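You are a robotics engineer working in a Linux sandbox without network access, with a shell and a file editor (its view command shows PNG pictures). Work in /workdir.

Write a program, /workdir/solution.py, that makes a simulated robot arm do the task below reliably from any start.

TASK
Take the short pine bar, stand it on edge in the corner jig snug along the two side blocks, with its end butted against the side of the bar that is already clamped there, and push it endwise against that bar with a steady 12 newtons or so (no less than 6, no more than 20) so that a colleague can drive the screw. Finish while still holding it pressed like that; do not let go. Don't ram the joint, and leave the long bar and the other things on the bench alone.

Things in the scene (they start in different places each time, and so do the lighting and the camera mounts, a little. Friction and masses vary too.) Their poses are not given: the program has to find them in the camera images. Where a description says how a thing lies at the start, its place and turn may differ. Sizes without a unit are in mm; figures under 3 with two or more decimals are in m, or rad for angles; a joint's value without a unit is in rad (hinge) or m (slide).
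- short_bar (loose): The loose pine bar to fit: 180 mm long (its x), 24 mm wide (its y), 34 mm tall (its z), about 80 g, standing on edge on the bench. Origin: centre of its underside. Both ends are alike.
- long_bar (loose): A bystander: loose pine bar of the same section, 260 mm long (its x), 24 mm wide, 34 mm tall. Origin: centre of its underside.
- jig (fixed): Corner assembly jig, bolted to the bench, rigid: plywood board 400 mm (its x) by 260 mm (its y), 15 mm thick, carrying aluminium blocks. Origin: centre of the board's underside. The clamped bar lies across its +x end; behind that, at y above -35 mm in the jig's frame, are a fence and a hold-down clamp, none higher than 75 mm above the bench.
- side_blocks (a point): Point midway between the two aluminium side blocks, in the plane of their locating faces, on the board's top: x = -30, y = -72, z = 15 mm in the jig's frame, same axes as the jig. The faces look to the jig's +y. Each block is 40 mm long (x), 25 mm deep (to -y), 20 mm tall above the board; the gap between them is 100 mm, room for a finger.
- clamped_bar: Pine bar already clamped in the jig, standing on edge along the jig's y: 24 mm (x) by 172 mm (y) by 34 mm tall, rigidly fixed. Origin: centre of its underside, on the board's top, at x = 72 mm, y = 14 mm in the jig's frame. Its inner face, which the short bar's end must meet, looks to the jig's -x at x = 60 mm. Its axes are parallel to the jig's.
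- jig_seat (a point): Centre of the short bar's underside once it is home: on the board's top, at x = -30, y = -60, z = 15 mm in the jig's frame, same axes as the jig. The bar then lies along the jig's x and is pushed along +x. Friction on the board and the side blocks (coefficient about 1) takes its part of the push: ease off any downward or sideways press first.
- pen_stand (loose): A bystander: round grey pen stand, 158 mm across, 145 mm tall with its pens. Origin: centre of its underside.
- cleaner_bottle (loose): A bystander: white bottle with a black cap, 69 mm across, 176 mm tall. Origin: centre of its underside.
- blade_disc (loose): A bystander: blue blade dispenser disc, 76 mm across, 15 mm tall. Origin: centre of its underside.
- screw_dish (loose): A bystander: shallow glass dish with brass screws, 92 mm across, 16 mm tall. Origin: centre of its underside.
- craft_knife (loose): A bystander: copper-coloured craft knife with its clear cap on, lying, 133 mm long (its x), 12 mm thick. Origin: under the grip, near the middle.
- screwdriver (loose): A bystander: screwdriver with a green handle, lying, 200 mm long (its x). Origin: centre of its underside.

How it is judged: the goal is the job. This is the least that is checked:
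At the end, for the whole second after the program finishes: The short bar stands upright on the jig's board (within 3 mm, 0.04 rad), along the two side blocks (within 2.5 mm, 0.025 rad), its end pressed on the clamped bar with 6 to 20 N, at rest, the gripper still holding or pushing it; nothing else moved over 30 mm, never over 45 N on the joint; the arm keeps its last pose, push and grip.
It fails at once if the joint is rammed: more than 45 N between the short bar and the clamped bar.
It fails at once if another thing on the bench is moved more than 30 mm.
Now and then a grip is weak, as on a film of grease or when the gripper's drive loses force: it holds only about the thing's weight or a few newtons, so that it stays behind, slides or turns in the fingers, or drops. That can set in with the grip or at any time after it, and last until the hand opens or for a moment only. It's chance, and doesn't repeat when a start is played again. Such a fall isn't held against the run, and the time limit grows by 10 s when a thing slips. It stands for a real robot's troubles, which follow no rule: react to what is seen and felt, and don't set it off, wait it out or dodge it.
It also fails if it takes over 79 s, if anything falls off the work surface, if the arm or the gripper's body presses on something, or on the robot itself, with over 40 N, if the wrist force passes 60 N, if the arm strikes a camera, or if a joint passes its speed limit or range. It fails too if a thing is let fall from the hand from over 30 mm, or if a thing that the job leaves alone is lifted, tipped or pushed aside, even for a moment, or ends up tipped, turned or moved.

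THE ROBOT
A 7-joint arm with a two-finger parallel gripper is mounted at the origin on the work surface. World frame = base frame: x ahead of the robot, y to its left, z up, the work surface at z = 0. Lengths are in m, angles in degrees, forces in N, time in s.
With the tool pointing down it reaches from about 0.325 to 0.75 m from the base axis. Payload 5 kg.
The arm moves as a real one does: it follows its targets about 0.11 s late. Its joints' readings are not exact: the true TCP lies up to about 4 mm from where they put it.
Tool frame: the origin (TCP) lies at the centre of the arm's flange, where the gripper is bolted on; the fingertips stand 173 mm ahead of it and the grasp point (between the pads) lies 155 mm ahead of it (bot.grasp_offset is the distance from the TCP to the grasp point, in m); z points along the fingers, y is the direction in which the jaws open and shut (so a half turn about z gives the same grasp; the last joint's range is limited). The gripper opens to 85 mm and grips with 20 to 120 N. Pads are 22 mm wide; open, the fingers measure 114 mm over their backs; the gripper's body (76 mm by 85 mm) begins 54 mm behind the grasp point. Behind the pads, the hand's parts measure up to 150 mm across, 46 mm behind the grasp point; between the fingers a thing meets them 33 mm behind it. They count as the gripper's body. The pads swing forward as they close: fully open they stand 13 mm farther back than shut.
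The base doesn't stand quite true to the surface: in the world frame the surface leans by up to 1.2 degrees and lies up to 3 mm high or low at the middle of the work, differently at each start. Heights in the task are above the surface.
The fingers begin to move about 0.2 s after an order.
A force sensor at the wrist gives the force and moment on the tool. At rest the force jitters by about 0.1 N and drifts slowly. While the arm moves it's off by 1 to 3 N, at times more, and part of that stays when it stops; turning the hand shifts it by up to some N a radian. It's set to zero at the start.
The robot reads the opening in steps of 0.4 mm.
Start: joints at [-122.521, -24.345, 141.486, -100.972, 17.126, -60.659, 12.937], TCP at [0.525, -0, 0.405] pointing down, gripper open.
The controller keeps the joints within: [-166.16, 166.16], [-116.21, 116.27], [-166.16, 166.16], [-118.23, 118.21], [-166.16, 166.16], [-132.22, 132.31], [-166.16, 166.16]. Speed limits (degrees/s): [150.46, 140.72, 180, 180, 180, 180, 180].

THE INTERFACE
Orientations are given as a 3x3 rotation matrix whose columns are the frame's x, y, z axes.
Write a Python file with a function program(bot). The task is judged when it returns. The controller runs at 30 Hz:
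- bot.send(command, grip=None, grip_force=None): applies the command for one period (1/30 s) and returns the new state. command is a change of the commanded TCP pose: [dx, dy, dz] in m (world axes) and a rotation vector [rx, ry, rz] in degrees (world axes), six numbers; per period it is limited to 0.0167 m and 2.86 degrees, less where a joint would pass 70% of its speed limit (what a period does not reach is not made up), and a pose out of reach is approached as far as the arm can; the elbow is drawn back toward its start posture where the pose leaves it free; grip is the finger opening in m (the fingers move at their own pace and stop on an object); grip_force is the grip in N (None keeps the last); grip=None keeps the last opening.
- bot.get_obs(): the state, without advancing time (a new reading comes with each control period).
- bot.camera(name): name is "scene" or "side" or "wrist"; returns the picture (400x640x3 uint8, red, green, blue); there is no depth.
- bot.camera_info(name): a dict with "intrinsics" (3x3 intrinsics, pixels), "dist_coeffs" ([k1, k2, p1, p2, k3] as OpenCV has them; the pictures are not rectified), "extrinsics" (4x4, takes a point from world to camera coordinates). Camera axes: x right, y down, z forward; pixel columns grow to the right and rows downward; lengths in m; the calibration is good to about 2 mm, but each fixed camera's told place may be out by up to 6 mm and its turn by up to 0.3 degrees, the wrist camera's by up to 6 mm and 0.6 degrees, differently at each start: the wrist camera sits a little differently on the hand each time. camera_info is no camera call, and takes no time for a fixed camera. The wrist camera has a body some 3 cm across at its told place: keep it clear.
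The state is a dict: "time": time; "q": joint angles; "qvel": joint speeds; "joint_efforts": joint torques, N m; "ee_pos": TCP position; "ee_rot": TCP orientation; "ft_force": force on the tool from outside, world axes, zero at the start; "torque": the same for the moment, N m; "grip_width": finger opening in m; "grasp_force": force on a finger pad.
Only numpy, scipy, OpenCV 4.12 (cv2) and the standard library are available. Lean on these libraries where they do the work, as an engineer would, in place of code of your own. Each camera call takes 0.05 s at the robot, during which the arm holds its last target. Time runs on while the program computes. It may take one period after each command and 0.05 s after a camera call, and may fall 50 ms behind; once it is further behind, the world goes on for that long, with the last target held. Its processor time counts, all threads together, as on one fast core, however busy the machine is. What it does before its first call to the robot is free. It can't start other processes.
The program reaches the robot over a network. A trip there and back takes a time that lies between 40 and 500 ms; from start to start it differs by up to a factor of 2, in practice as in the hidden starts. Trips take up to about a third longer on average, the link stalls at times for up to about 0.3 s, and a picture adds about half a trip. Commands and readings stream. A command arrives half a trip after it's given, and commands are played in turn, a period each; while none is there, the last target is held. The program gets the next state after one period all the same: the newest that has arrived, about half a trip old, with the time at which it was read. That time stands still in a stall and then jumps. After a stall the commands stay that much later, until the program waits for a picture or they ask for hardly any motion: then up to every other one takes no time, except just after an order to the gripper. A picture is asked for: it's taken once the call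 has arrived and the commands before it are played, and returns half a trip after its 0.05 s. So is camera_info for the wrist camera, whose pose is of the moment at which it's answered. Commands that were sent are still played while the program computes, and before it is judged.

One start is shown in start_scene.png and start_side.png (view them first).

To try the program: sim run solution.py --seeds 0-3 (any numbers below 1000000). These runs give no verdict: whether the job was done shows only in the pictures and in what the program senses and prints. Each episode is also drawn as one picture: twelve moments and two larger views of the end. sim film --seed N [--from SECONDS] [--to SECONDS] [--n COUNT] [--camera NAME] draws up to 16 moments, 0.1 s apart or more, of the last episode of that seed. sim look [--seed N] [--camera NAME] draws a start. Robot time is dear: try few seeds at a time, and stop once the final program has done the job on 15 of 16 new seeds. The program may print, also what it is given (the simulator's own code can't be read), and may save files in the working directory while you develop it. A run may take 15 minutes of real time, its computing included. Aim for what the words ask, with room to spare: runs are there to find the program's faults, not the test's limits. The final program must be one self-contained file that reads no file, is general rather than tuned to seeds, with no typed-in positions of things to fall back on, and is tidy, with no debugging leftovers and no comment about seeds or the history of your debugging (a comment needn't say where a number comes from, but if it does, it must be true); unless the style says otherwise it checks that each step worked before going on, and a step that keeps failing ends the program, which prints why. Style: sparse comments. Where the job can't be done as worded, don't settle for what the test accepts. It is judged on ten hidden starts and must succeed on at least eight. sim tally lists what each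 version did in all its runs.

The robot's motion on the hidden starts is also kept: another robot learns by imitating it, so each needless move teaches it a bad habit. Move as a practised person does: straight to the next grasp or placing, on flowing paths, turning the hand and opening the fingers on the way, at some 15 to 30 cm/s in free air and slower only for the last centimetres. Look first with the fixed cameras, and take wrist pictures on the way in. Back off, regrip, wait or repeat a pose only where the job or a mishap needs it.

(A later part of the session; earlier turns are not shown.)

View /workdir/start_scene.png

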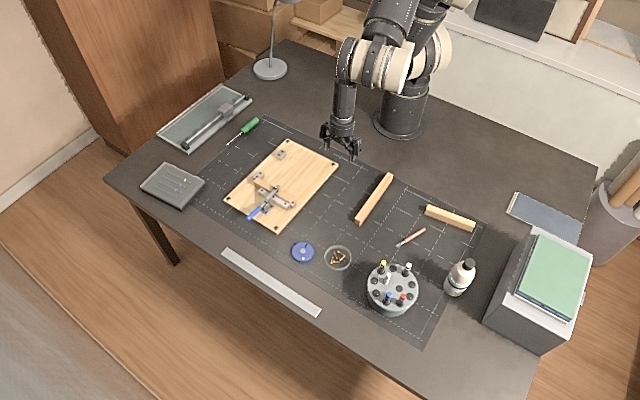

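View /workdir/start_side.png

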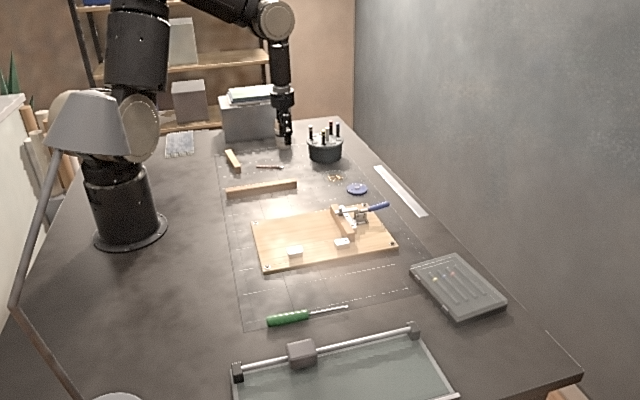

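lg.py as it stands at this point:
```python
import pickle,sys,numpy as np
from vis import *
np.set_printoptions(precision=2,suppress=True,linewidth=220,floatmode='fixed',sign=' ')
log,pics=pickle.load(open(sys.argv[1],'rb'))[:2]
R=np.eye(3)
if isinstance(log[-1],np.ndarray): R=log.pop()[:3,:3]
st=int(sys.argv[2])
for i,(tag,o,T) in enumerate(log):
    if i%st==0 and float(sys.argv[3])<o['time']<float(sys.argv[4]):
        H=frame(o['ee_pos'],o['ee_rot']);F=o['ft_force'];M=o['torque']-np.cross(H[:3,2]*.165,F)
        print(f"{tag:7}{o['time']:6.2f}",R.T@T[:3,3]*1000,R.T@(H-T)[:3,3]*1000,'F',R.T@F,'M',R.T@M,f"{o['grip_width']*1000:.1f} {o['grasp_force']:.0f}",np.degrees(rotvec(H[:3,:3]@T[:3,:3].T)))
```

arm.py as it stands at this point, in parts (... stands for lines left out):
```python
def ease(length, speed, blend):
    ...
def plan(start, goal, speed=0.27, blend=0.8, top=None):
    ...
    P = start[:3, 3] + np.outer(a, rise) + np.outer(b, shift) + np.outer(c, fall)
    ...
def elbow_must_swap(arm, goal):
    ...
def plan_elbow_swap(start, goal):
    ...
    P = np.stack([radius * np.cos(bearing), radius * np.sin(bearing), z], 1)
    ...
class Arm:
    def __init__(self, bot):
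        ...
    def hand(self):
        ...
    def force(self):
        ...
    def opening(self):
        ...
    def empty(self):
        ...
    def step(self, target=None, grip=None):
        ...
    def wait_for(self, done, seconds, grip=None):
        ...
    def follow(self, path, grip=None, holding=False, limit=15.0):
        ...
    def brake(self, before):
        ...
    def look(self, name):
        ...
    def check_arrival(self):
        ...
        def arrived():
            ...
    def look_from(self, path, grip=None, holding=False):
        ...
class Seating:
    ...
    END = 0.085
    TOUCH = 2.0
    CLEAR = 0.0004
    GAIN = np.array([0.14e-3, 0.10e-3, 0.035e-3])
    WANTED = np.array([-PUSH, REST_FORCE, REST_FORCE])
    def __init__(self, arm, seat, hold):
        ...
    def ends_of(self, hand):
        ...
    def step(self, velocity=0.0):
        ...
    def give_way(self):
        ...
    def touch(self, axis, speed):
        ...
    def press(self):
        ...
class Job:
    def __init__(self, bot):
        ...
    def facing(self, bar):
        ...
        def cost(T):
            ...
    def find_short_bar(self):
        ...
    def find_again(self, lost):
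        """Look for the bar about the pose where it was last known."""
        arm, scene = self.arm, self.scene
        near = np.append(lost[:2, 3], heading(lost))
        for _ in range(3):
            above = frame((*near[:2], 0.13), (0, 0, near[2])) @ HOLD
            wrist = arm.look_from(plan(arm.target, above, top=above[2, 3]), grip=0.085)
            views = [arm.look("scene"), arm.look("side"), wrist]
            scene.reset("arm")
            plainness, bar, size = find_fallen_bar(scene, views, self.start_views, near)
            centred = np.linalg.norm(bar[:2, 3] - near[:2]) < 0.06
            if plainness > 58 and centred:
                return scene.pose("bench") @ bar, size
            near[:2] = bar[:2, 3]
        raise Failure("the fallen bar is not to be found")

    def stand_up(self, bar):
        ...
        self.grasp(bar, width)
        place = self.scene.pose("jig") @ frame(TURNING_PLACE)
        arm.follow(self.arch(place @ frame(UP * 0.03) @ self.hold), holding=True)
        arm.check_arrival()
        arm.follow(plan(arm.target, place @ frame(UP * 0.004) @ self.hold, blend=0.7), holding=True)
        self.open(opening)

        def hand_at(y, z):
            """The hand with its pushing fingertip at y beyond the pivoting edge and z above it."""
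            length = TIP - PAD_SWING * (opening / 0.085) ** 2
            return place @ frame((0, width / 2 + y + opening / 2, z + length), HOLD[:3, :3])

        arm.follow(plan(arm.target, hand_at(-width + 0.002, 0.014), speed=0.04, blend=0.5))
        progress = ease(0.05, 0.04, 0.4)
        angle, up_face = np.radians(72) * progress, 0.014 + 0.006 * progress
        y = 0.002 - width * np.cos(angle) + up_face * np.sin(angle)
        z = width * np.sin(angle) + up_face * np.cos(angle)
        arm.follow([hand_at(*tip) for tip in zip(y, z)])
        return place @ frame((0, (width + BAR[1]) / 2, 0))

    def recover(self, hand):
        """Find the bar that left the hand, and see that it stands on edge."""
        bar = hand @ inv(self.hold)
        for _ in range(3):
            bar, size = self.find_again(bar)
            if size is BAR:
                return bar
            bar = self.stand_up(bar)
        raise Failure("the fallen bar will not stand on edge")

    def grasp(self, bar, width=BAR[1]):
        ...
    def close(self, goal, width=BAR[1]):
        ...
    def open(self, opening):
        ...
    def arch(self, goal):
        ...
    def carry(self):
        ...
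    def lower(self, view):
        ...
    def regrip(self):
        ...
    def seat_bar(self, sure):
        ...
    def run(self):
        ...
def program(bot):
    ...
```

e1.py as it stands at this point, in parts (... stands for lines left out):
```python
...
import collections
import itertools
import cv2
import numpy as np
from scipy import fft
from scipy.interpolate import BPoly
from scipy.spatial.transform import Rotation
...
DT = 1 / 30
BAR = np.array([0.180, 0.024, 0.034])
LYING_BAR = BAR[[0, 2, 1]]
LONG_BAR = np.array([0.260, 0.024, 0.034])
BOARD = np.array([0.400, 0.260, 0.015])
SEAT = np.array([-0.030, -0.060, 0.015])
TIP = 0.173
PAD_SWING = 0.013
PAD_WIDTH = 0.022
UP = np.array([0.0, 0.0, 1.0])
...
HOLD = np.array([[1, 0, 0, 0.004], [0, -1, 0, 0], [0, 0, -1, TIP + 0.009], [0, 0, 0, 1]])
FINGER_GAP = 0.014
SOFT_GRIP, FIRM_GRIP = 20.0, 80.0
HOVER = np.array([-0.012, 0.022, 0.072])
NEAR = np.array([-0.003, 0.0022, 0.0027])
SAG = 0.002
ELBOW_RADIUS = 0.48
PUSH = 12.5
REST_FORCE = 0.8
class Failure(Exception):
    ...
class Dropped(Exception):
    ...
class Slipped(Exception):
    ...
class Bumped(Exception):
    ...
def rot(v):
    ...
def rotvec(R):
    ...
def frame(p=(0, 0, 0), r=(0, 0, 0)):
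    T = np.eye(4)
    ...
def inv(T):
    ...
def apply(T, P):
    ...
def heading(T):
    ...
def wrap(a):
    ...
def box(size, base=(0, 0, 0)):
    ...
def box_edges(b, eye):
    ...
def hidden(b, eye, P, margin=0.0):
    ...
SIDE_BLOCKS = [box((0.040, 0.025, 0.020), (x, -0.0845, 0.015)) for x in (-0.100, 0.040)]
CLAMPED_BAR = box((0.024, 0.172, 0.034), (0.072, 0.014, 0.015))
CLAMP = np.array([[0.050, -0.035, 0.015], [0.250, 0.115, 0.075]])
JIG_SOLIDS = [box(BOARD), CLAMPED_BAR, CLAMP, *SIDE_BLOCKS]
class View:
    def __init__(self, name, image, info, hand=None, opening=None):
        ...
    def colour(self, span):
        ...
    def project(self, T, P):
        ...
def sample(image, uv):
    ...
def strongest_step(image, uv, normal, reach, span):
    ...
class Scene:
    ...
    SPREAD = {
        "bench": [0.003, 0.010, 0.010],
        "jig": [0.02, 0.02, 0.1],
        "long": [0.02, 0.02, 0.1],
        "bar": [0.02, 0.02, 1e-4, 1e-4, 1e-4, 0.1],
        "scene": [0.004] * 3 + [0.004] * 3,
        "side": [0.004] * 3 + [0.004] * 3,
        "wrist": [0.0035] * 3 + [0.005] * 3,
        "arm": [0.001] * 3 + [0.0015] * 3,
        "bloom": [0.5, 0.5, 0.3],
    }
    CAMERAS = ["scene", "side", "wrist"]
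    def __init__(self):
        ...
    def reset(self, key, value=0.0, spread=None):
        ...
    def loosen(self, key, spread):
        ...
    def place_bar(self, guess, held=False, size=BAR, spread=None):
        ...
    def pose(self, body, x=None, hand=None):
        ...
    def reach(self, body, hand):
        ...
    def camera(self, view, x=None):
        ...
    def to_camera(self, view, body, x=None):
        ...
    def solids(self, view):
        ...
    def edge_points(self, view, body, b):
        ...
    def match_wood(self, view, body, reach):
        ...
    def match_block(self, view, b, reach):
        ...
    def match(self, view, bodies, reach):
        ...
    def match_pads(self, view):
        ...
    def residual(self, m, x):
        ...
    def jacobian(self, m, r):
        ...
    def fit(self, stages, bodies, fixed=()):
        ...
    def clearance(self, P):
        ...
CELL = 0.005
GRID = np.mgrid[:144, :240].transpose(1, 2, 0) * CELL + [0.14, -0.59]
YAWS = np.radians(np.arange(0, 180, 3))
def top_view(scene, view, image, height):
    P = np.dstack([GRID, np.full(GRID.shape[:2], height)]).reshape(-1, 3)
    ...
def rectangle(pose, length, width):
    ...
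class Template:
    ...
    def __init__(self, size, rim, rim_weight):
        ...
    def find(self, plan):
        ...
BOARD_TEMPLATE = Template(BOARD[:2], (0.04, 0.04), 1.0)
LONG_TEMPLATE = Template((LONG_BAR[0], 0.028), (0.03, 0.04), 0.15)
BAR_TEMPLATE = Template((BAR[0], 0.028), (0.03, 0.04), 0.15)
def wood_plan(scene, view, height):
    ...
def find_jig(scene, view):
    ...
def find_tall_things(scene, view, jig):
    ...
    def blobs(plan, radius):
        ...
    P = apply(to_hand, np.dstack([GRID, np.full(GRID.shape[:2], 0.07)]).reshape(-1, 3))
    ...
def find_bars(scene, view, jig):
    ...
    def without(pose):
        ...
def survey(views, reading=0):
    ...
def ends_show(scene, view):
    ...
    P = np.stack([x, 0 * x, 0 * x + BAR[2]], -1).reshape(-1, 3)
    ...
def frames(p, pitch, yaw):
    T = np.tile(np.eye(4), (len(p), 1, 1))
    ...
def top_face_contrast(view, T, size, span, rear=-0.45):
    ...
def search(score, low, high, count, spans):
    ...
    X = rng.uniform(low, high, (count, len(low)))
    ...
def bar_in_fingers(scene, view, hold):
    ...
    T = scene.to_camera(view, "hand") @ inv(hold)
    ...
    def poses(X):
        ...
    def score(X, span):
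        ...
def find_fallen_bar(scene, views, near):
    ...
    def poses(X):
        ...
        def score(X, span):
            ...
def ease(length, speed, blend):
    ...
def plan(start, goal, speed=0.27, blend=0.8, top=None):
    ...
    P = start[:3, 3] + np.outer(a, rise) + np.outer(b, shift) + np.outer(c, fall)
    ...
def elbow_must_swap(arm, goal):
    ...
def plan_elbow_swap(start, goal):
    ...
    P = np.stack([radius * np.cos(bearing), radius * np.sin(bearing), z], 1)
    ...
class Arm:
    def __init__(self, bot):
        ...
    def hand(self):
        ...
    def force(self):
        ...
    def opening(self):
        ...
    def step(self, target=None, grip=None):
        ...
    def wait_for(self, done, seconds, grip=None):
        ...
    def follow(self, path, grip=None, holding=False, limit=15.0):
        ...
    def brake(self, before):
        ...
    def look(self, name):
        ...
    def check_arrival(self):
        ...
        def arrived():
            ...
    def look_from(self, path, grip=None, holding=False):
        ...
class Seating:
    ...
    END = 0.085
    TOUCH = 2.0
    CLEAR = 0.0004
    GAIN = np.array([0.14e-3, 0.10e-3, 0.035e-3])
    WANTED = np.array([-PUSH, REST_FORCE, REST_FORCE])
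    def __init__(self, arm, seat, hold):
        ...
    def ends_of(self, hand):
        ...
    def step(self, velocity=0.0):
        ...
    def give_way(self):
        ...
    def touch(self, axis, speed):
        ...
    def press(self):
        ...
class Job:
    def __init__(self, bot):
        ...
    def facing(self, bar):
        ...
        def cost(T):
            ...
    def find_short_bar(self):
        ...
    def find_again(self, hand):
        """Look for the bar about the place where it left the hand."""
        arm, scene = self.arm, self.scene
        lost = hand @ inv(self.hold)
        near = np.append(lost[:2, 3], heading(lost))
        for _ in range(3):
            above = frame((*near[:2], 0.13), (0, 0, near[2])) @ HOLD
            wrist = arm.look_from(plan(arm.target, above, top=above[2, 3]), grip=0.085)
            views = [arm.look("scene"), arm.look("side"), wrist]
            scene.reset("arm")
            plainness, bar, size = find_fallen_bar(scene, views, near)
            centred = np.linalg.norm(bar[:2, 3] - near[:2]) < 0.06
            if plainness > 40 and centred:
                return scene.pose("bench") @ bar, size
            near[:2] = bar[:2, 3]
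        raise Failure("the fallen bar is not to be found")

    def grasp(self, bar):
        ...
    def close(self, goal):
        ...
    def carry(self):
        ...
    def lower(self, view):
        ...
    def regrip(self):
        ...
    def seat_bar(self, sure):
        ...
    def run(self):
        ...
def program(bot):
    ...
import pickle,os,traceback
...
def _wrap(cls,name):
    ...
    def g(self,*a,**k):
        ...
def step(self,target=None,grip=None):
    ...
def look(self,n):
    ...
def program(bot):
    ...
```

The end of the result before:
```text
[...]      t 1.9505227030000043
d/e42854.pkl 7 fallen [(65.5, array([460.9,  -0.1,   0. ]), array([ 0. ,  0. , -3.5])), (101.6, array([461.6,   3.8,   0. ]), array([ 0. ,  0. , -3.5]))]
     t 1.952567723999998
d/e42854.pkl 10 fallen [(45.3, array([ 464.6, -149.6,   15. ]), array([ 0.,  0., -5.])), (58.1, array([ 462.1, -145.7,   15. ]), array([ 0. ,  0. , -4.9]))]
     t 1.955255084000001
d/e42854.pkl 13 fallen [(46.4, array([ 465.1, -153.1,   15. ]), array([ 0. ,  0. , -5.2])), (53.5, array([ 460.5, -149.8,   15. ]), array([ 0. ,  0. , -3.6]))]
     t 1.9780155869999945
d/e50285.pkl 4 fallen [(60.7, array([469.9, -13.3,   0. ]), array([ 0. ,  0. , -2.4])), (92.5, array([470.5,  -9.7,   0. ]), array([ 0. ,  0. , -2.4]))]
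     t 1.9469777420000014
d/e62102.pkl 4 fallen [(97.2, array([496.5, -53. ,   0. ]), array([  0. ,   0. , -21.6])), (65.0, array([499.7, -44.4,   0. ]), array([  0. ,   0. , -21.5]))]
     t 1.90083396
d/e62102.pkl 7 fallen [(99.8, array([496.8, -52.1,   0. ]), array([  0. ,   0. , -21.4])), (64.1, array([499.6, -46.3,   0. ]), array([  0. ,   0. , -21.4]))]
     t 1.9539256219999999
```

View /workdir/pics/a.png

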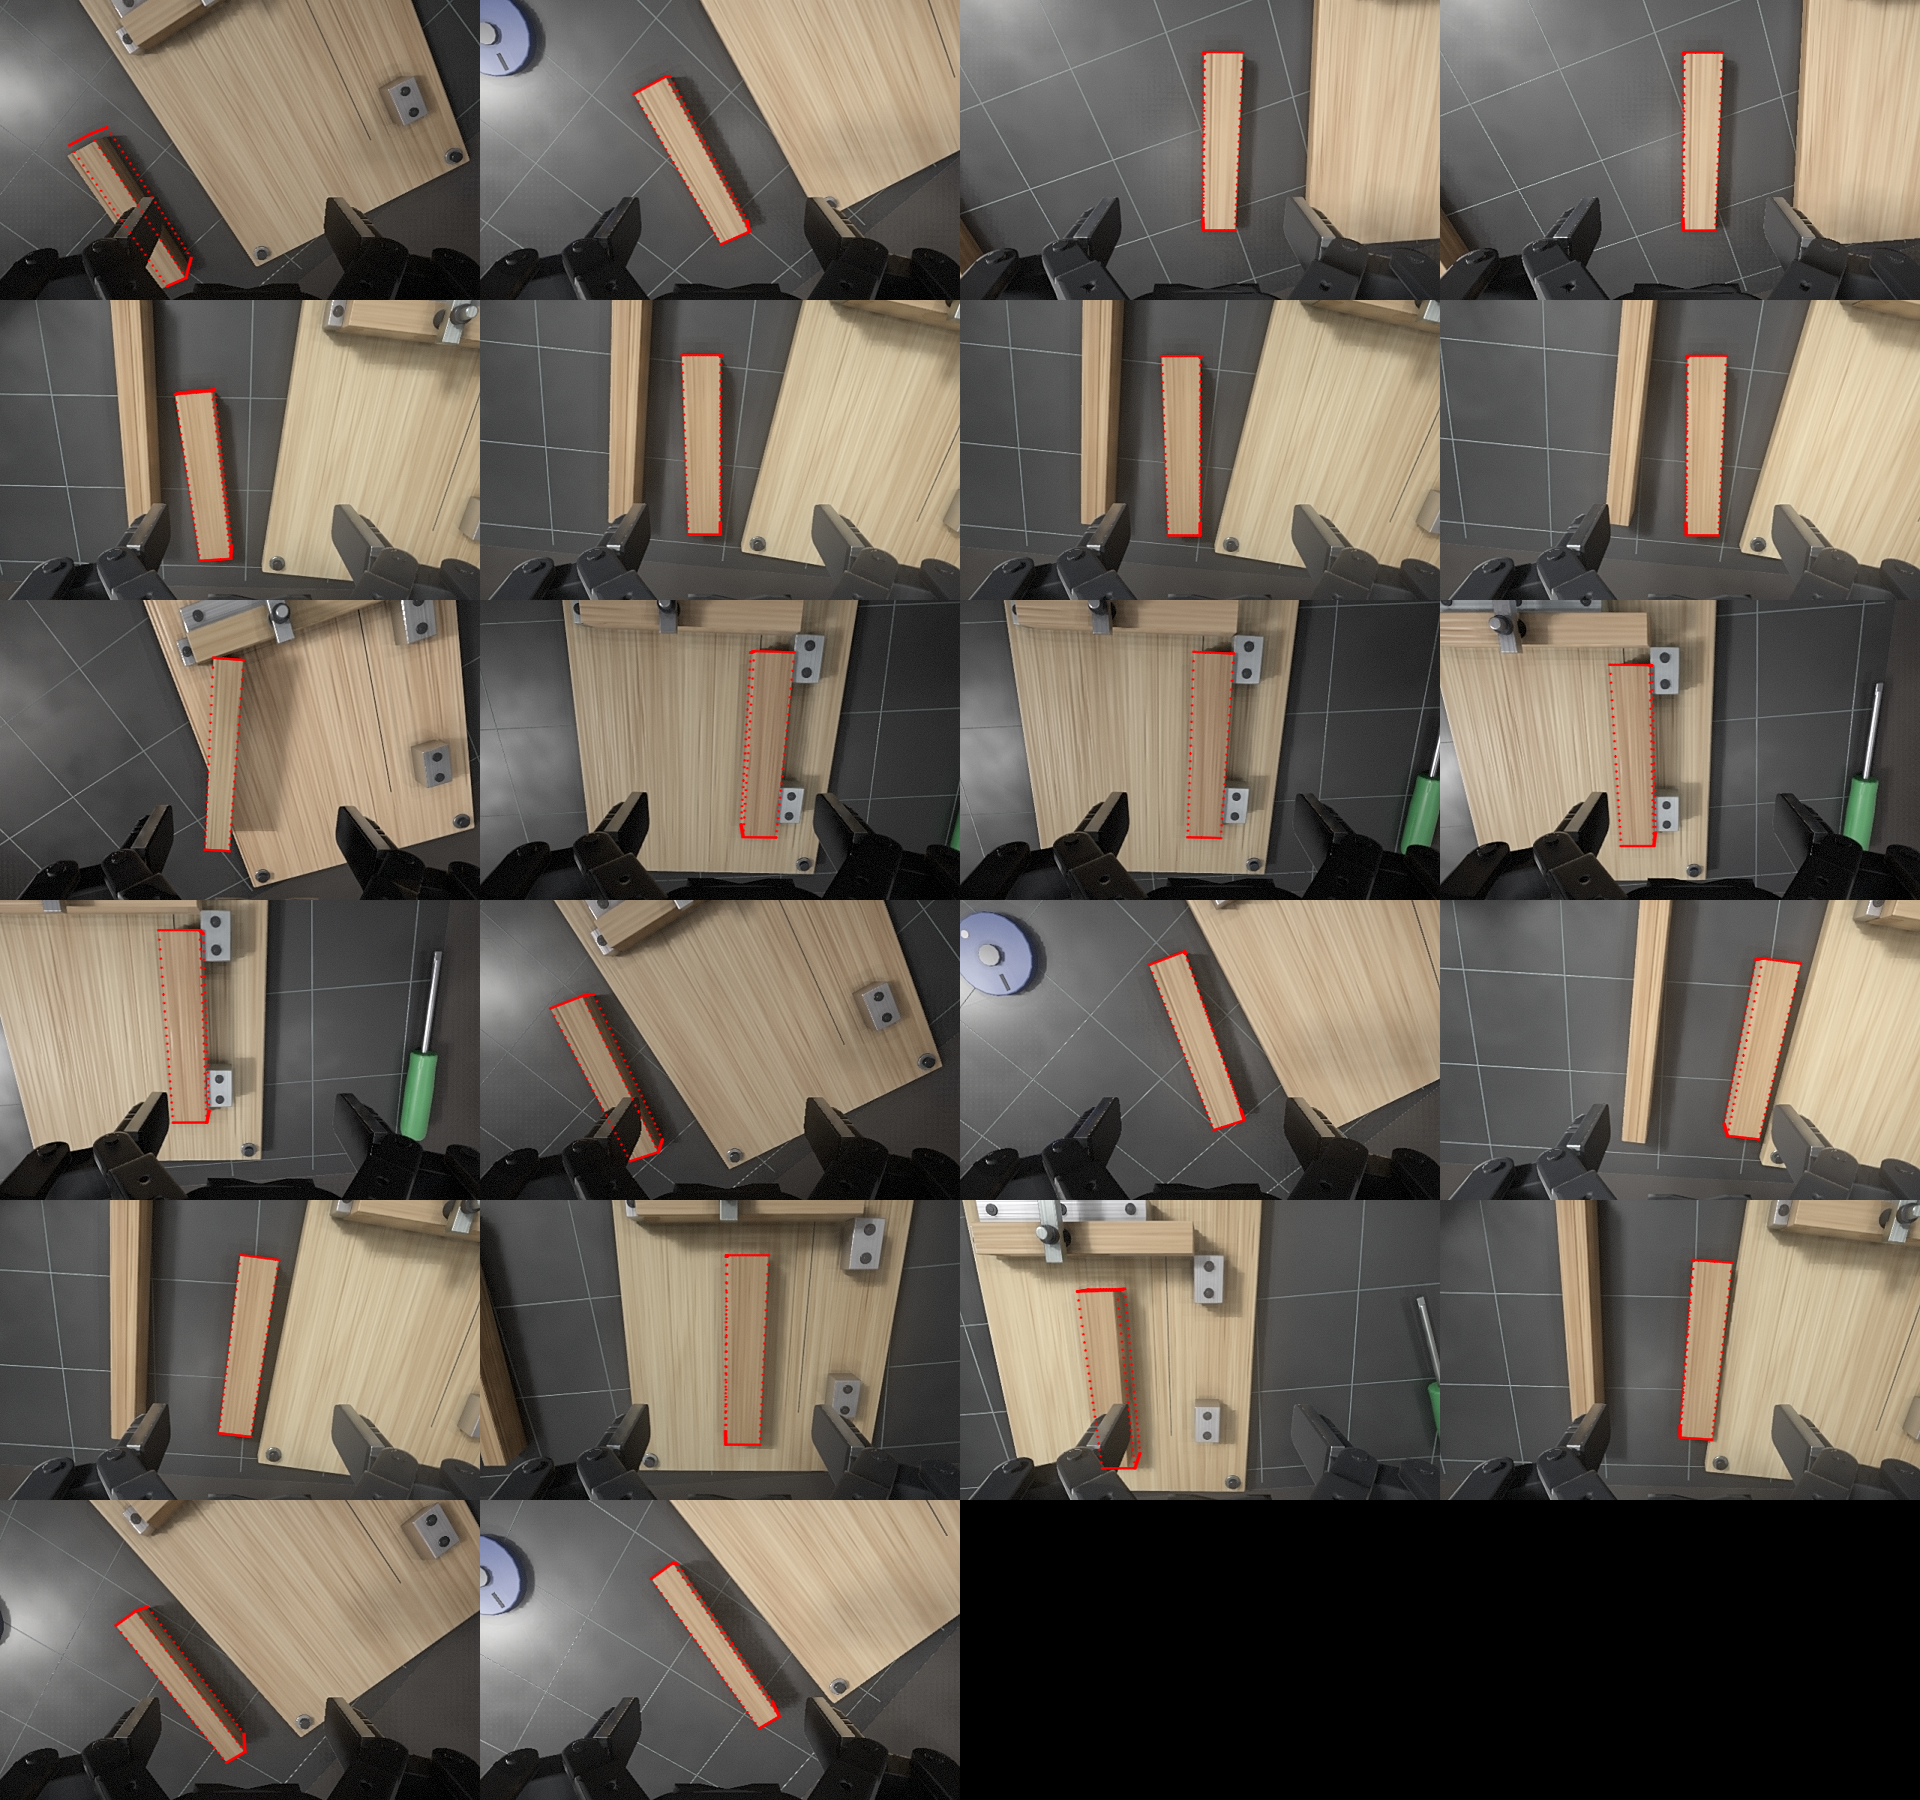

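```bash
cd /workdir; python lg.py d/e42854.pkl 3 0 80 | grep -E "stand_up|open" | tail -45; sim film --seed 16 --n 1 | tail -3
```

```text
stand_up 15.46 [ 492.50 -115.92  241.22] [-2.92 13.17  1.93] F [-0.34 -0.95 -1.24] M [ 0.10 -0.06 -0.02] 33.2 24 [-0.03  0.02 -0.42]
stand_up 15.55 [ 492.57 -116.82  241.08] [-2.42  4.21  0.98] F [-0.18 -1.27 -0.60] M [ 0.15 -0.04  0.00] 33.2 24 [-0.06  0.06 -0.52]
stand_up 15.66 [ 492.58 -116.95  241.06] [-1.33  0.24  0.16] F [-0.43 -0.37 -0.32] M [ 0.03 -0.07 -0.01] 33.2 24 [-0.06  0.07 -0.33]
stand_up 15.71 [ 492.58 -116.95  240.11] [-0.82  0.11  0.95] F [-0.26 -0.54 -0.80] M [ 0.07 -0.04 -0.01] 33.2 24 [-0.05  0.06 -0.19]
stand_up 15.71 [ 492.58 -116.95  235.09] [-0.82  0.11  5.97] F [-0.26 -0.54 -0.80] M [ 0.07 -0.04 -0.01] 33.2 24 [-0.05  0.06 -0.19]
stand_up 15.71 [ 492.58 -116.95  228.37] [-0.82  0.11 12.69] F [-0.26 -0.54 -0.80] M [ 0.07 -0.04 -0.01] 33.2 24 [-0.05  0.06 -0.19]
stand_up 16.04 [ 492.58 -116.95  222.31] [  0.13   0.79  18.77] F [-0.55  0.03 -0.97] M [-0.00 -0.08 -0.01] 33.2 24 [-0.02  0.01  0.09]
stand_up 16.16 [ 492.58 -116.95  218.07] [  0.13   0.96  22.79] F [-0.55  0.38 -0.43] M [-0.05 -0.07 -0.01] 33.2 24 [ 0.01  0.02  0.15]
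stand_up 16.24 [ 492.58 -116.95  215.84] [  0.56   1.17  22.93] F [-0.54 -0.33 -0.59] M [ 0.05 -0.11 -0.01] 33.2 24 [ 0.05 -0.11  0.19]
stand_up 16.33 [ 492.58 -116.95  215.13] [  0.63   1.18  18.11] F [-0.17 -0.42 -0.94] M [ 0.08 -0.05 -0.00] 33.2 24 [ 0.10 -0.16  0.15]
stand_up 16.46 [ 492.58 -116.95  215.06] [-0.30 -0.05  8.44] F [-0.16  0.41 -0.93] M [-0.05 -0.04 -0.01] 33.2 24 [-0.01  0.10  0.03]
open    16.55 [ 492.58 -116.95  215.06] [-0.83 -0.92  2.93] F [-0.18 -0.28 -1.11] M [ 0.03 -0.04  0.00] 33.2 24 [-0.12  0.26 -0.05]
open    16.65 [ 492.58 -116.95  215.06] [-0.79 -1.05  0.00] F [-0.22 -0.06 -1.15] M [ 0.00 -0.04 -0.00] 33.2 24 [-0.14  0.26 -0.07]
open    16.76 [ 492.58 -116.95  215.06] [-0.28 -0.48 -0.32] F [-0.42 -0.20 -0.89] M [ 0.03 -0.07 -0.01] 33.2 24 [-0.07  0.10 -0.03]
open    16.85 [ 492.58 -116.95  215.06] [ 0.04 -0.23  0.19] F [-0.33 -0.52 -0.42] M [ 0.08 -0.05 -0.00] 33.2 24 [-0.01 -0.01 -0.02]
open    16.96 [ 492.58 -116.95  215.06] [ 0.22 -0.11  0.61] F [-0.36 -0.38  0.48] M [ 0.05 -0.04  0.00] 36.6 0 [ 0.03 -0.09 -0.02]
open    17.06 [ 492.58 -116.95  215.06] [ 0.22 -0.12  0.62] F [-0.49 -0.26  0.49] M [ 0.03 -0.06 -0.01] 51.3 0 [ 0.03 -0.09 -0.02]
stand_up 17.15 [ 492.41 -116.82  214.92] [ 0.39 -0.21  0.68] F [-0.60 -0.16  0.13] M [ 0.02 -0.08 -0.01] 59.9 0 [ 0.03 -0.08 -0.02]
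stand_up 17.26 [ 491.39 -116.06  214.17] [ 1.34 -0.98  1.23] F [-0.59 -0.38  0.26] M [ 0.05 -0.08 -0.01] 59.9 0 [ 0.02 -0.05 -0.01]
stand_up 17.36 [ 489.47 -114.62  212.74] [ 3.18 -2.46  2.46] F [-0.52 -0.18  0.17] M [ 0.02 -0.06 -0.01] 59.9 0 [ 0.00 -0.02 -0.01]
stand_up 17.44 [ 486.97 -112.74  210.89] [ 5.69 -4.33  4.20] F [-0.51  0.03  0.23] M [-0.01 -0.06 -0.00] 59.9 0 [-0.00 -0.02 -0.02]
stand_up 17.53 [ 484.26 -110.71  208.88] [ 8.39 -6.06  5.91] F [-0.13 -0.05  0.38] M [-0.00 -0.02 -0.01] 59.9 0 [-0.00 -0.09 -0.03]
stand_up 17.65 [ 481.54 -108.67  206.86] [ 8.96 -7.00  6.40] F [ 0.39 -0.01  0.22] M [-0.01  0.06  0.00] 59.9 0 [-0.02 -0.04 -0.06]
stand_up 17.75 [ 478.81 -106.62  204.84] [ 9.11 -7.13  6.50] F [ 0.24 -0.12  0.01] M [ 0.01  0.04  0.00] 59.9 0 [-0.03  0.02 -0.03]
stand_up 17.86 [ 476.13 -104.61  202.85] [ 8.92 -6.61  6.37] F [-0.22  0.11  0.20] M [-0.02 -0.03  0.00] 59.9 0 [-0.02  0.02  0.01]
stand_up 17.94 [ 474.10 -103.09  201.34] [ 8.73 -6.29  6.31] F [-0.00 -0.67 -0.02] M [ 0.10  0.00  0.00] 59.9 0 [-0.01  0.01  0.03]
stand_up 18.05 [ 473.02 -102.28  200.54] [ 6.88 -4.92  5.06] F [-0.55 -0.03  0.10] M [ 0.00 -0.08  0.00] 59.9 0 [-0.00 -0.01  0.02]
stand_up 18.15 [ 472.64 -102.00  200.26] [ 4.51 -3.28  3.36] F [-0.14 -0.47  0.45] M [ 0.07 -0.01  0.00] 59.9 0 [ 0.00 -0.01  0.01]
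stand_up 18.25 [ 472.58 -101.95  200.22] [ 2.23 -1.53  1.68] F [ 0.38 -0.57 -0.01] M [ 0.04  0.05  0.01] 59.9 0 [ 0.00  0.00  0.02]
stand_up 18.35 [ 472.58 -101.82  200.57] [ 0.88 -0.49  0.32] F [ 0.12 -0.56  0.20] M [ 0.01 -0.02  0.00] 59.9 0 [ 0.01 -0.00  0.03]
stand_up 18.43 [ 472.58 -101.07  202.44] [ 0.38 -0.91 -1.92] F [ 0.09 -0.26  0.54] M [-0.03 -0.02 -0.00] 59.9 0 [ 0.00 -0.02  0.02]
stand_up 18.56 [472.58 -99.54 205.55] [ 0.11 -2.45 -5.16] F [-0.12 -0.16  0.11] M [ 0.02 -0.01 -0.00] 59.9 0 [ 0.00 -0.02 -0.01]
stand_up 18.66 [472.58 -97.40 208.99] [ 0.02 -4.29 -8.34] F [-0.04 -0.38  0.08] M [ 0.01 -0.01  0.00] 59.9 0 [-0.00 -0.01 -0.01]
stand_up 18.75 [472.58 -94.84 212.24] [-0.31 -6.15 -9.74] F [-0.64 -0.83 -0.61] M [ 0.09 -0.09  0.00] 59.9 0 [-0.00  0.06 -0.09]
stand_up 18.86 [472.58 -91.93 215.20] [-0.11 -7.27 -8.66] F [-0.69 -0.80 -0.34] M [ 0.08 -0.11  0.00] 59.9 0 [-0.03  0.01 -0.08]
stand_up 18.96 [472.58 -88.70 217.84] [ 0.25 -7.58 -7.27] F [-0.42 -0.86 -0.38] M [ 0.10 -0.06 -0.01] 59.9 0 [ 0.02 -0.08 -0.01]
stand_up 19.05 [472.58 -85.18 220.12] [ 0.40 -8.23 -6.39] F [-0.52  0.02 -0.46] M [ 0.00 -0.09  0.00] 59.9 0 [ 0.06 -0.11  0.03]
stand_up 19.16 [472.58 -81.42 222.01] [ 0.30 -8.80 -5.35] F [-0.54 -0.31 -0.10] M [ 0.05 -0.08 -0.00] 59.9 0 [ 0.05 -0.08  0.03]
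stand_up 19.24 [472.58 -77.46 223.49] [  0.16 -10.23  -4.96] F [-0.39 -0.33 -0.08] M [ 0.06 -0.05 -0.01] 59.9 0 [ 0.01 -0.04  0.02]
stand_up 19.36 [472.58 -73.34 224.53] [  0.05 -10.41  -3.70] F [-0.19  0.06  0.16] M [-0.01 -0.03  0.00] 59.9 0 [-0.02  0.00  0.02]
stand_up 19.46 [472.58 -69.11 225.12] [  0.07 -10.92  -2.51] F [-0.43 -0.03  0.37] M [-0.01 -0.05 -0.00] 59.9 0 [-0.05  0.01  0.06]
stand_up 19.55 [472.58 -64.82 225.24] [  0.11 -11.49  -1.35] F [ 0.23 -0.51  0.05] M [ 0.08  0.03  0.01] 59.9 0 [-0.04 -0.00  0.06]
stand_up 19.62 [472.58 -61.42 225.01] [  0.10 -12.09  -0.43] F [-0.35 -0.11  0.13] M [ 0.02 -0.06 -0.00] 59.9 0 [-0.02 -0.01  0.04]
stand_up 19.74 [472.58 -59.83 224.80] [ 0.10 -8.34  0.44] F [-0.27 -0.46  0.22] M [ 0.07 -0.04  0.01] 59.9 0 [-0.01 -0.01  0.03]
stand_up 19.86 [472.58 -59.46 224.74] [ 0.08 -3.77  0.60] F [-0.41  0.03 -0.09] M [ 0.01 -0.06 -0.01] 59.9 0 [ 0.01 -0.01  0.04]
picture: /workdir/pics/part_1_16.png
```

```bash
cd /workdir; sim film --seed 16 --from 17 --to 20.2 --n 12 --camera wrist | tail -1
```

```text
picture: /workdir/pics/part_2_16.png
```

View /workdir/pics/part_2_16.png

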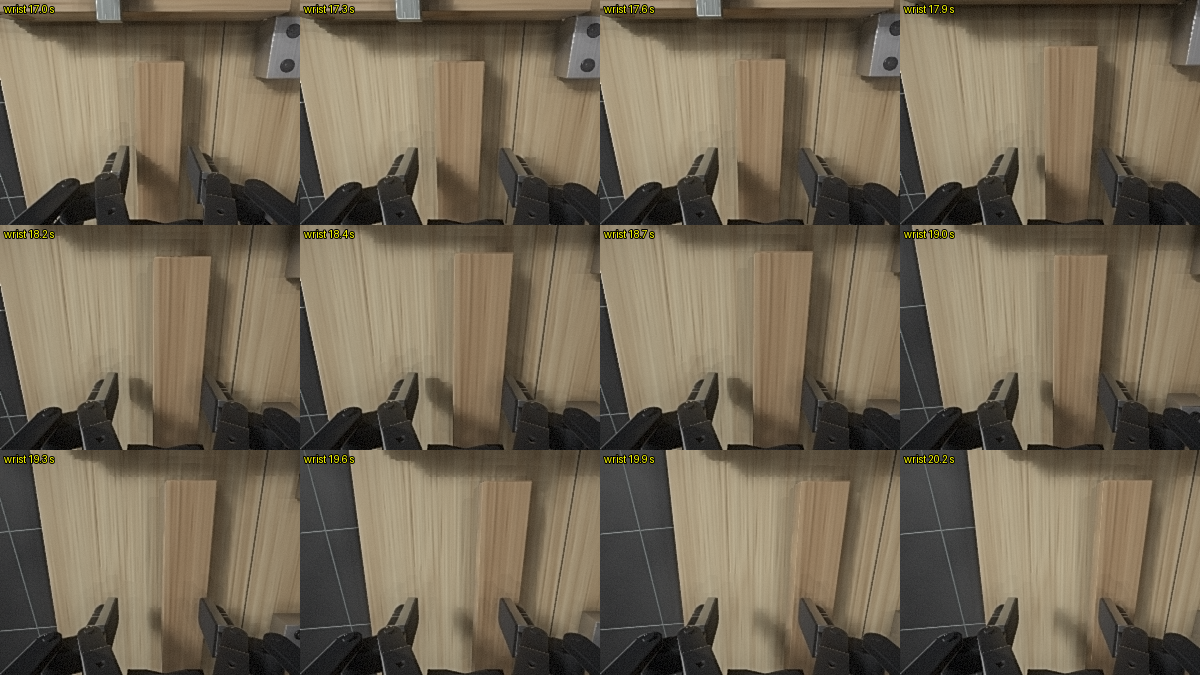

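```bash
cd /workdir; python - <<'E'
s=open('arm.py').read()
a=s.index("        def hand_at(y, z):");b=s.index("    def recover")
s=s[:a]+'''        # A sideways nudge first makes sure of the contact, and of where the pivoting edge lies.
        pivot = place @ frame((0, width / 2 + 0.008, 0))
        length = TIP - PAD_SWING * (opening / 0.085) ** 2

        def hand_at(progress):
            tip = rot((-np.radians(72) * progress, 0, 0)) @ (0, -width, 0.009 + 0.007 * progress)
            return pivot @ frame(tip + (0, opening / 2, length), HOLD[:3, :3])

        arm.follow(plan(arm.target, hand_at(0), speed=0.04, blend=0.5))
        arm.follow([hand_at(progress) for progress in ease(0.05, 0.04, 0.4)])
        return pivot @ frame((0, BAR[1] / 2, 0))

'''+s[b:]
s=s.replace("plainness > 58 and centred","plainness > 40 and centred").replace("< 0.06\n            if plain","< 0.05\n            if plain")
open('arm.py','w').write(s)
E
grep -n "MODE=" i3.py i4.py; python lg.py d/e19866.pkl 6 0 80 | grep -E "close|touch|lower" | head -60
```

```text
i3.py:1059:MODE=('drop',35,'carry',3)
i4.py:1059:MODE=('drop',62,'carry',3)
close    5.31 [ 536.74  338.06  174.83] [ 0.09  0.09  0.97] F [ 2.50  1.07 -0.00] M [-0.18  0.41 -0.04] 38.1 0 [ 0.02 -0.02  0.00]
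close    5.51 [ 536.74  338.06  174.93] [ 0.05  0.09  0.16] F [ 2.52  0.99 -0.08] M [-0.17  0.41 -0.05] 38.1 0 [ 0.00 -0.02  0.00]
close   12.63 [514.49 -50.40 189.58] [ 0.34  0.35  1.94] F [ 0.66  0.91 -0.43] M [-0.15  0.10 -0.02] 38.1 0 [ 0.04 -0.12  0.01]
close   12.83 [514.49 -50.40 189.58] [ 0.28  0.33  0.71] F [ 0.77  0.76 -0.11] M [-0.13  0.14 -0.04] 38.1 0 [ 0.02 -0.09  0.02]
close   13.03 [514.50 -50.40 190.18] [ 0.14  0.09 -0.28] F [-4.24  2.06 21.38] M [-0.15  0.27  0.14] 23.8 23 [ 0.00 -0.03  0.03]
lower   15.62 [ 502.34 -197.15  260.59] [-0.24  0.60  2.60] F [ 0.07  0.29 -0.89] M [-0.05  0.02 -0.02] 23.8 24 [ 0.03 -0.04  0.01]
lower   15.82 [ 503.56 -199.30  251.28] [-0.67  2.40  9.11] F [ 0.48  0.45 -0.23] M [-0.07  0.09 -0.01] 23.8 24 [ 0.06 -0.13  0.04]
lower   16.02 [ 505.64 -202.96  235.42] [-1.34  4.15 14.81] F [ 0.37  0.32 -0.04] M [-0.04  0.08 -0.02] 23.8 24 [ 0.04 -0.06  0.07]
lower   16.19 [ 508.08 -207.26  216.85] [-2.20  4.99 18.99] F [ 0.67  1.11 -1.03] M [-0.14  0.08 -0.03] 23.8 24 [ 0.01  0.08  0.00]
lower   16.41 [ 509.87 -210.42  203.16] [-2.79  7.13 23.13] F [ 0.20  0.79 -0.22] M [-0.07  0.03 -0.00] 23.8 24 [ 0.14  0.02  0.17]
lower   16.62 [ 510.73 -211.94  196.57] [-0.59  3.27 14.98] F [ 0.37 -0.33 -0.72] M [ 0.04  0.07 -0.01] 23.8 24 [-0.02 -0.31 -0.02]
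lower   16.82 [ 510.98 -212.38  194.66] [-1.03  0.92  2.90] F [ 0.38  0.25 -1.36] M [-0.04  0.08 -0.02] 23.8 24 [-0.13  0.28  0.03]
lower   17.00 [ 511.01 -212.43  194.46] [ 0.22  0.39  1.55] F [-0.09  0.38 -0.48] M [-0.06 -0.01 -0.01] 23.8 24 [-0.01 -0.08  0.01]
touch   17.22 [ 511.01 -212.43  194.36] [ 0.58  0.30  1.39] F [ 0.24  0.30 -0.37] M [-0.04  0.06 -0.01] 23.8 24 [ 0.05 -0.21  0.01]
touch   17.42 [ 511.01 -212.43  194.06] [ 0.16  0.09  0.59] F [ 0.42  0.61 -0.54] M [-0.10  0.08 -0.02] 23.8 24 [ 0.02 -0.06  0.00]
touch   17.62 [ 511.01 -212.43  193.76] [ 0.06 -0.02  0.36] F [ 0.21  0.68 -0.55] M [-0.11  0.04 -0.01] 23.8 24 [ 0.00 -0.01 -0.00]
touch   17.82 [ 511.01 -212.43  193.46] [ 0.07 -0.04  0.39] F [ 0.22  0.45 -0.53] M [-0.07  0.05 -0.02] 23.8 24 [-0.00 -0.02 -0.01]
touch   18.01 [ 511.01 -212.43  193.16] [ 0.04 -0.05  0.34] F [ 0.54  0.36 -0.43] M [-0.06  0.10 -0.02] 23.8 24 [-0.00 -0.01 -0.01]
touch   18.21 [ 511.01 -212.43  192.86] [ 0.05 -0.04  0.32] F [ 0.47  0.31 -0.59] M [-0.05  0.08 -0.02] 23.8 24 [-0.00 -0.00 -0.00]
touch   18.42 [ 511.01 -212.43  192.56] [ 0.05 -0.05  0.32] F [ 0.38  0.13 -0.46] M [-0.02  0.07 -0.02] 23.8 24 [-0.00 -0.01 -0.01]
touch   18.62 [ 511.01 -212.43  192.26] [ 0.05 -0.04  0.31] F [ 0.48  0.30 -0.16] M [-0.04  0.09 -0.02] 23.8 24 [-0.00 -0.00 -0.01]
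touch   18.82 [ 511.01 -212.43  191.96] [ 0.04 -0.04  0.32] F [ 0.21  0.20 -0.40] M [-0.02  0.04 -0.01] 23.8 24 [-0.00 -0.00 -0.01]
touch   19.02 [ 511.01 -212.43  191.66] [ 0.05 -0.02  0.32] F [ 0.38  0.36 -0.17] M [-0.05  0.08 -0.02] 23.8 24 [-0.00 -0.01 -0.00]
touch   19.21 [ 511.01 -212.43  191.36] [ 0.06 -0.03  0.33] F [ 0.23  0.54 -0.46] M [-0.09  0.05 -0.02] 23.8 24 [-0.01 -0.01 -0.00]
touch   19.41 [ 511.01 -212.43  191.06] [ 0.05 -0.03  0.33] F [ 0.38  0.20 -0.21] M [-0.03  0.07 -0.01] 23.8 24 [-0.01 -0.01 -0.00]
touch   19.62 [ 511.01 -212.43  190.76] [ 0.06 -0.03  0.31] F [ 0.33  0.19 -0.51] M [-0.02  0.06 -0.01] 23.8 24 [-0.01 -0.01 -0.00]
touch   19.82 [ 511.01 -212.43  190.46] [ 0.04 -0.09  0.38] F [ 0.10  0.94  2.53] M [-0.02  0.04 -0.00] 23.8 24 [ 0.00 -0.01 -0.01]
touch   20.02 [ 511.01 -212.43  190.16] [ 0.04 -0.08  0.36] F [ 0.46  0.77  2.65] M [-0.08  0.05 -0.01] 23.8 25 [ 0.00 -0.01 -0.01]
touch   20.22 [ 511.01 -212.43  189.86] [ 0.00 -0.07  0.31] F [ 0.54  0.21  2.74] M [-0.01  0.08 -0.01] 23.8 25 [ 0.00  0.00 -0.01]
touch   20.41 [ 511.01 -212.42  189.56] [ 0.00 -0.08  0.33] F [ 0.50  0.55  2.74] M [-0.08  0.09 -0.02] 23.8 25 [ 0.00  0.00 -0.01]
touch   20.62 [ 511.01 -212.42  189.26] [-0.01 -0.09  0.34] F [ 0.30  0.12  2.67] M [-0.04  0.06 -0.02] 23.8 25 [ 0.00  0.00 -0.01]
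touch   20.81 [ 511.01 -212.42  188.96] [ 0.00 -0.08  0.39] F [ 0.44 -0.07  2.81] M [-0.03  0.09 -0.03] 23.8 26 [ 0.00 -0.00 -0.01]
touch   21.02 [ 511.01 -212.42  188.66] [ 0.02 -0.08  0.36] F [ 0.41 -0.10  2.55] M [-0.05  0.07 -0.02] 23.8 26 [-0.00 -0.00 -0.01]
touch   21.21 [ 511.01 -212.42  188.36] [ 0.02 -0.06  0.36] F [ 0.42 -0.37  2.58] M [-0.02  0.08 -0.03] 23.8 26 [-0.00 -0.00 -0.01]
touch   21.42 [ 511.01 -212.42  188.06] [ 0.02 -0.07  0.35] F [ 0.52 -0.31  2.66] M [-0.05  0.10 -0.02] 23.8 26 [-0.00 -0.00 -0.01]
touch   21.61 [ 511.01 -212.42  187.76] [ 0.02 -0.08  0.37] F [ 0.36 -0.22  2.72] M [-0.07  0.07 -0.02] 23.8 27 [-0.00 -0.00 -0.01]
touch   21.82 [ 511.01 -212.42  187.46] [ 0.04 -0.07  0.36] F [ 0.57 -0.48  3.01] M [-0.03  0.11 -0.03] 23.8 27 [-0.00 -0.01 -0.01]
touch   22.01 [ 511.01 -212.42  187.16] [ 0.05 -0.07  0.37] F [ 0.55 -0.29  2.93] M [-0.06  0.11 -0.03] 23.8 27 [-0.01 -0.01 -0.01]
touch   22.22 [ 511.01 -212.42  186.86] [ 0.05 -0.07  0.36] F [ 0.35 -0.40  2.91] M [-0.05  0.08 -0.03] 23.8 28 [-0.01 -0.01 -0.01]
touch   22.42 [ 511.01 -212.42  186.56] [ 0.05 -0.06  0.36] F [ 0.41 -0.10  3.00] M [-0.08  0.08 -0.03] 23.8 28 [-0.01 -0.01 -0.01]
touch   22.62 [ 511.01 -212.42  186.26] [ 0.06 -0.05  0.36] F [ 0.40 -0.35  2.84] M [-0.03  0.08 -0.03] 23.8 28 [-0.01 -0.01 -0.01]
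touch   22.79 [ 511.01 -212.42  185.96] [ 0.06 -0.07  0.40] F [ 0.28 -0.22  2.79] M [-0.05  0.06 -0.02] 23.8 28 [-0.01 -0.01 -0.01]
close   24.21 [ 511.12 -212.48  190.44] [ 0.50  0.13  0.34] F [ 0.46  0.10 -0.17] M [-0.03  0.08 -0.02] 38.1 0 [ 0.00 -0.09  0.02]
close   24.40 [ 511.12 -212.47  190.84] [ 0.24  0.06 -0.17] F [ 0.37  0.33 -0.33] M [-0.06  0.07 -0.01] 29.8 0 [ 0.00 -0.05  0.00]
touch   25.21 [ 511.11 -211.98  193.63] [ 0.14  0.03  0.23] F [ 0.38  0.39 -0.88] M [-0.07  0.06 -0.02] 23.8 24 [ 0.00 -0.03  0.00]
touch   25.41 [ 511.12 -211.98  193.33] [ 0.13  0.06  0.52] F [ 0.20  0.50 -0.82] M [-0.09  0.03 -0.02] 23.8 24 [ 0.00 -0.03  0.00]
touch   25.62 [ 511.12 -211.98  193.03] [-0.03 -0.12  0.51] F [ 0.31  0.29 -0.60] M [-0.04  0.06 -0.02] 23.8 24 [-0.02  0.03  0.02]
touch   25.82 [ 511.12 -211.98  192.73] [-0.12 -0.02  0.28] F [ 0.51  0.40 -0.58] M [-0.06  0.10 -0.02] 23.8 24 [-0.01  0.04  0.01]
touch   26.01 [ 511.12 -211.98  192.43] [-0.13  0.05  0.31] F [ 0.52  0.30 -0.79] M [-0.04  0.09 -0.02] 23.8 24 [ 0.01  0.03 -0.00]
touch   26.19 [ 511.12 -211.98  192.13] [-0.19  0.10  0.32] F [ 0.43  0.44 -0.45] M [-0.07  0.08 -0.02] 23.8 24 [ 0.02  0.03 -0.00]
touch   26.41 [ 511.12 -211.98  191.83] [-0.13  0.15  0.28] F [ 0.34  0.13 -0.49] M [-0.02  0.07 -0.01] 23.8 24 [ 0.02  0.03  0.00]
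touch   26.61 [ 511.12 -211.98  191.53] [ 0.00  0.20  0.32] F [ 0.04  0.01 -0.76] M [-0.00  0.01 -0.01] 23.8 24 [ 0.02  0.02  0.01]
touch   26.82 [ 511.12 -211.98  191.23] [ 0.01  0.12  0.30] F [-0.19  0.20 -0.60] M [-0.04 -0.02 -0.00] 23.8 24 [ 0.01  0.01  0.00]
touch   27.02 [ 511.12 -211.98  190.93] [ 0.01 -0.03  0.31] F [ 0.01  0.49 -0.38] M [-0.08  0.01 -0.01] 23.8 24 [ 0.00  0.00 -0.01]
touch   27.21 [ 511.12 -211.98  190.63] [ 0.04 -0.04  0.34] F [ 0.11  0.33 -0.91] M [-0.05  0.02 -0.01] 23.8 24 [-0.00 -0.00 -0.01]
touch   27.42 [ 511.12 -211.98  190.33] [ 0.04 -0.05  0.35] F [-2.09  3.39  9.69] M [ 0.04  0.00 -0.01] 23.8 25 [-0.00 -0.00 -0.00]
touch   27.62 [ 511.11 -211.98  191.08] [ 0.06 -0.24 -0.36] F [ 0.16  0.40 -1.01] M [-0.07  0.03 -0.02] 23.8 24 [-0.03 -0.02 -0.02]
touch   27.82 [ 511.11 -212.38  191.08] [ 0.08 -0.13 -0.11] F [ 0.33  0.24 -0.66] M [-0.04  0.05 -0.01] 23.8 24 [-0.07 -0.03 -0.04]
touch   28.02 [ 511.11 -212.78  191.08] [ 0.11  0.09  0.24] F [ 0.20  0.40 -0.38] M [-0.07  0.04 -0.02] 23.8 24 [-0.03 -0.05 -0.03]
touch   28.22 [ 511.11 -213.18  191.08] [ 0.03  0.23  0.01] F [ 0.32  0.42 -0.61] M [-0.07  0.06 -0.01] 23.8 24 [-0.01 -0.01 -0.01]
```

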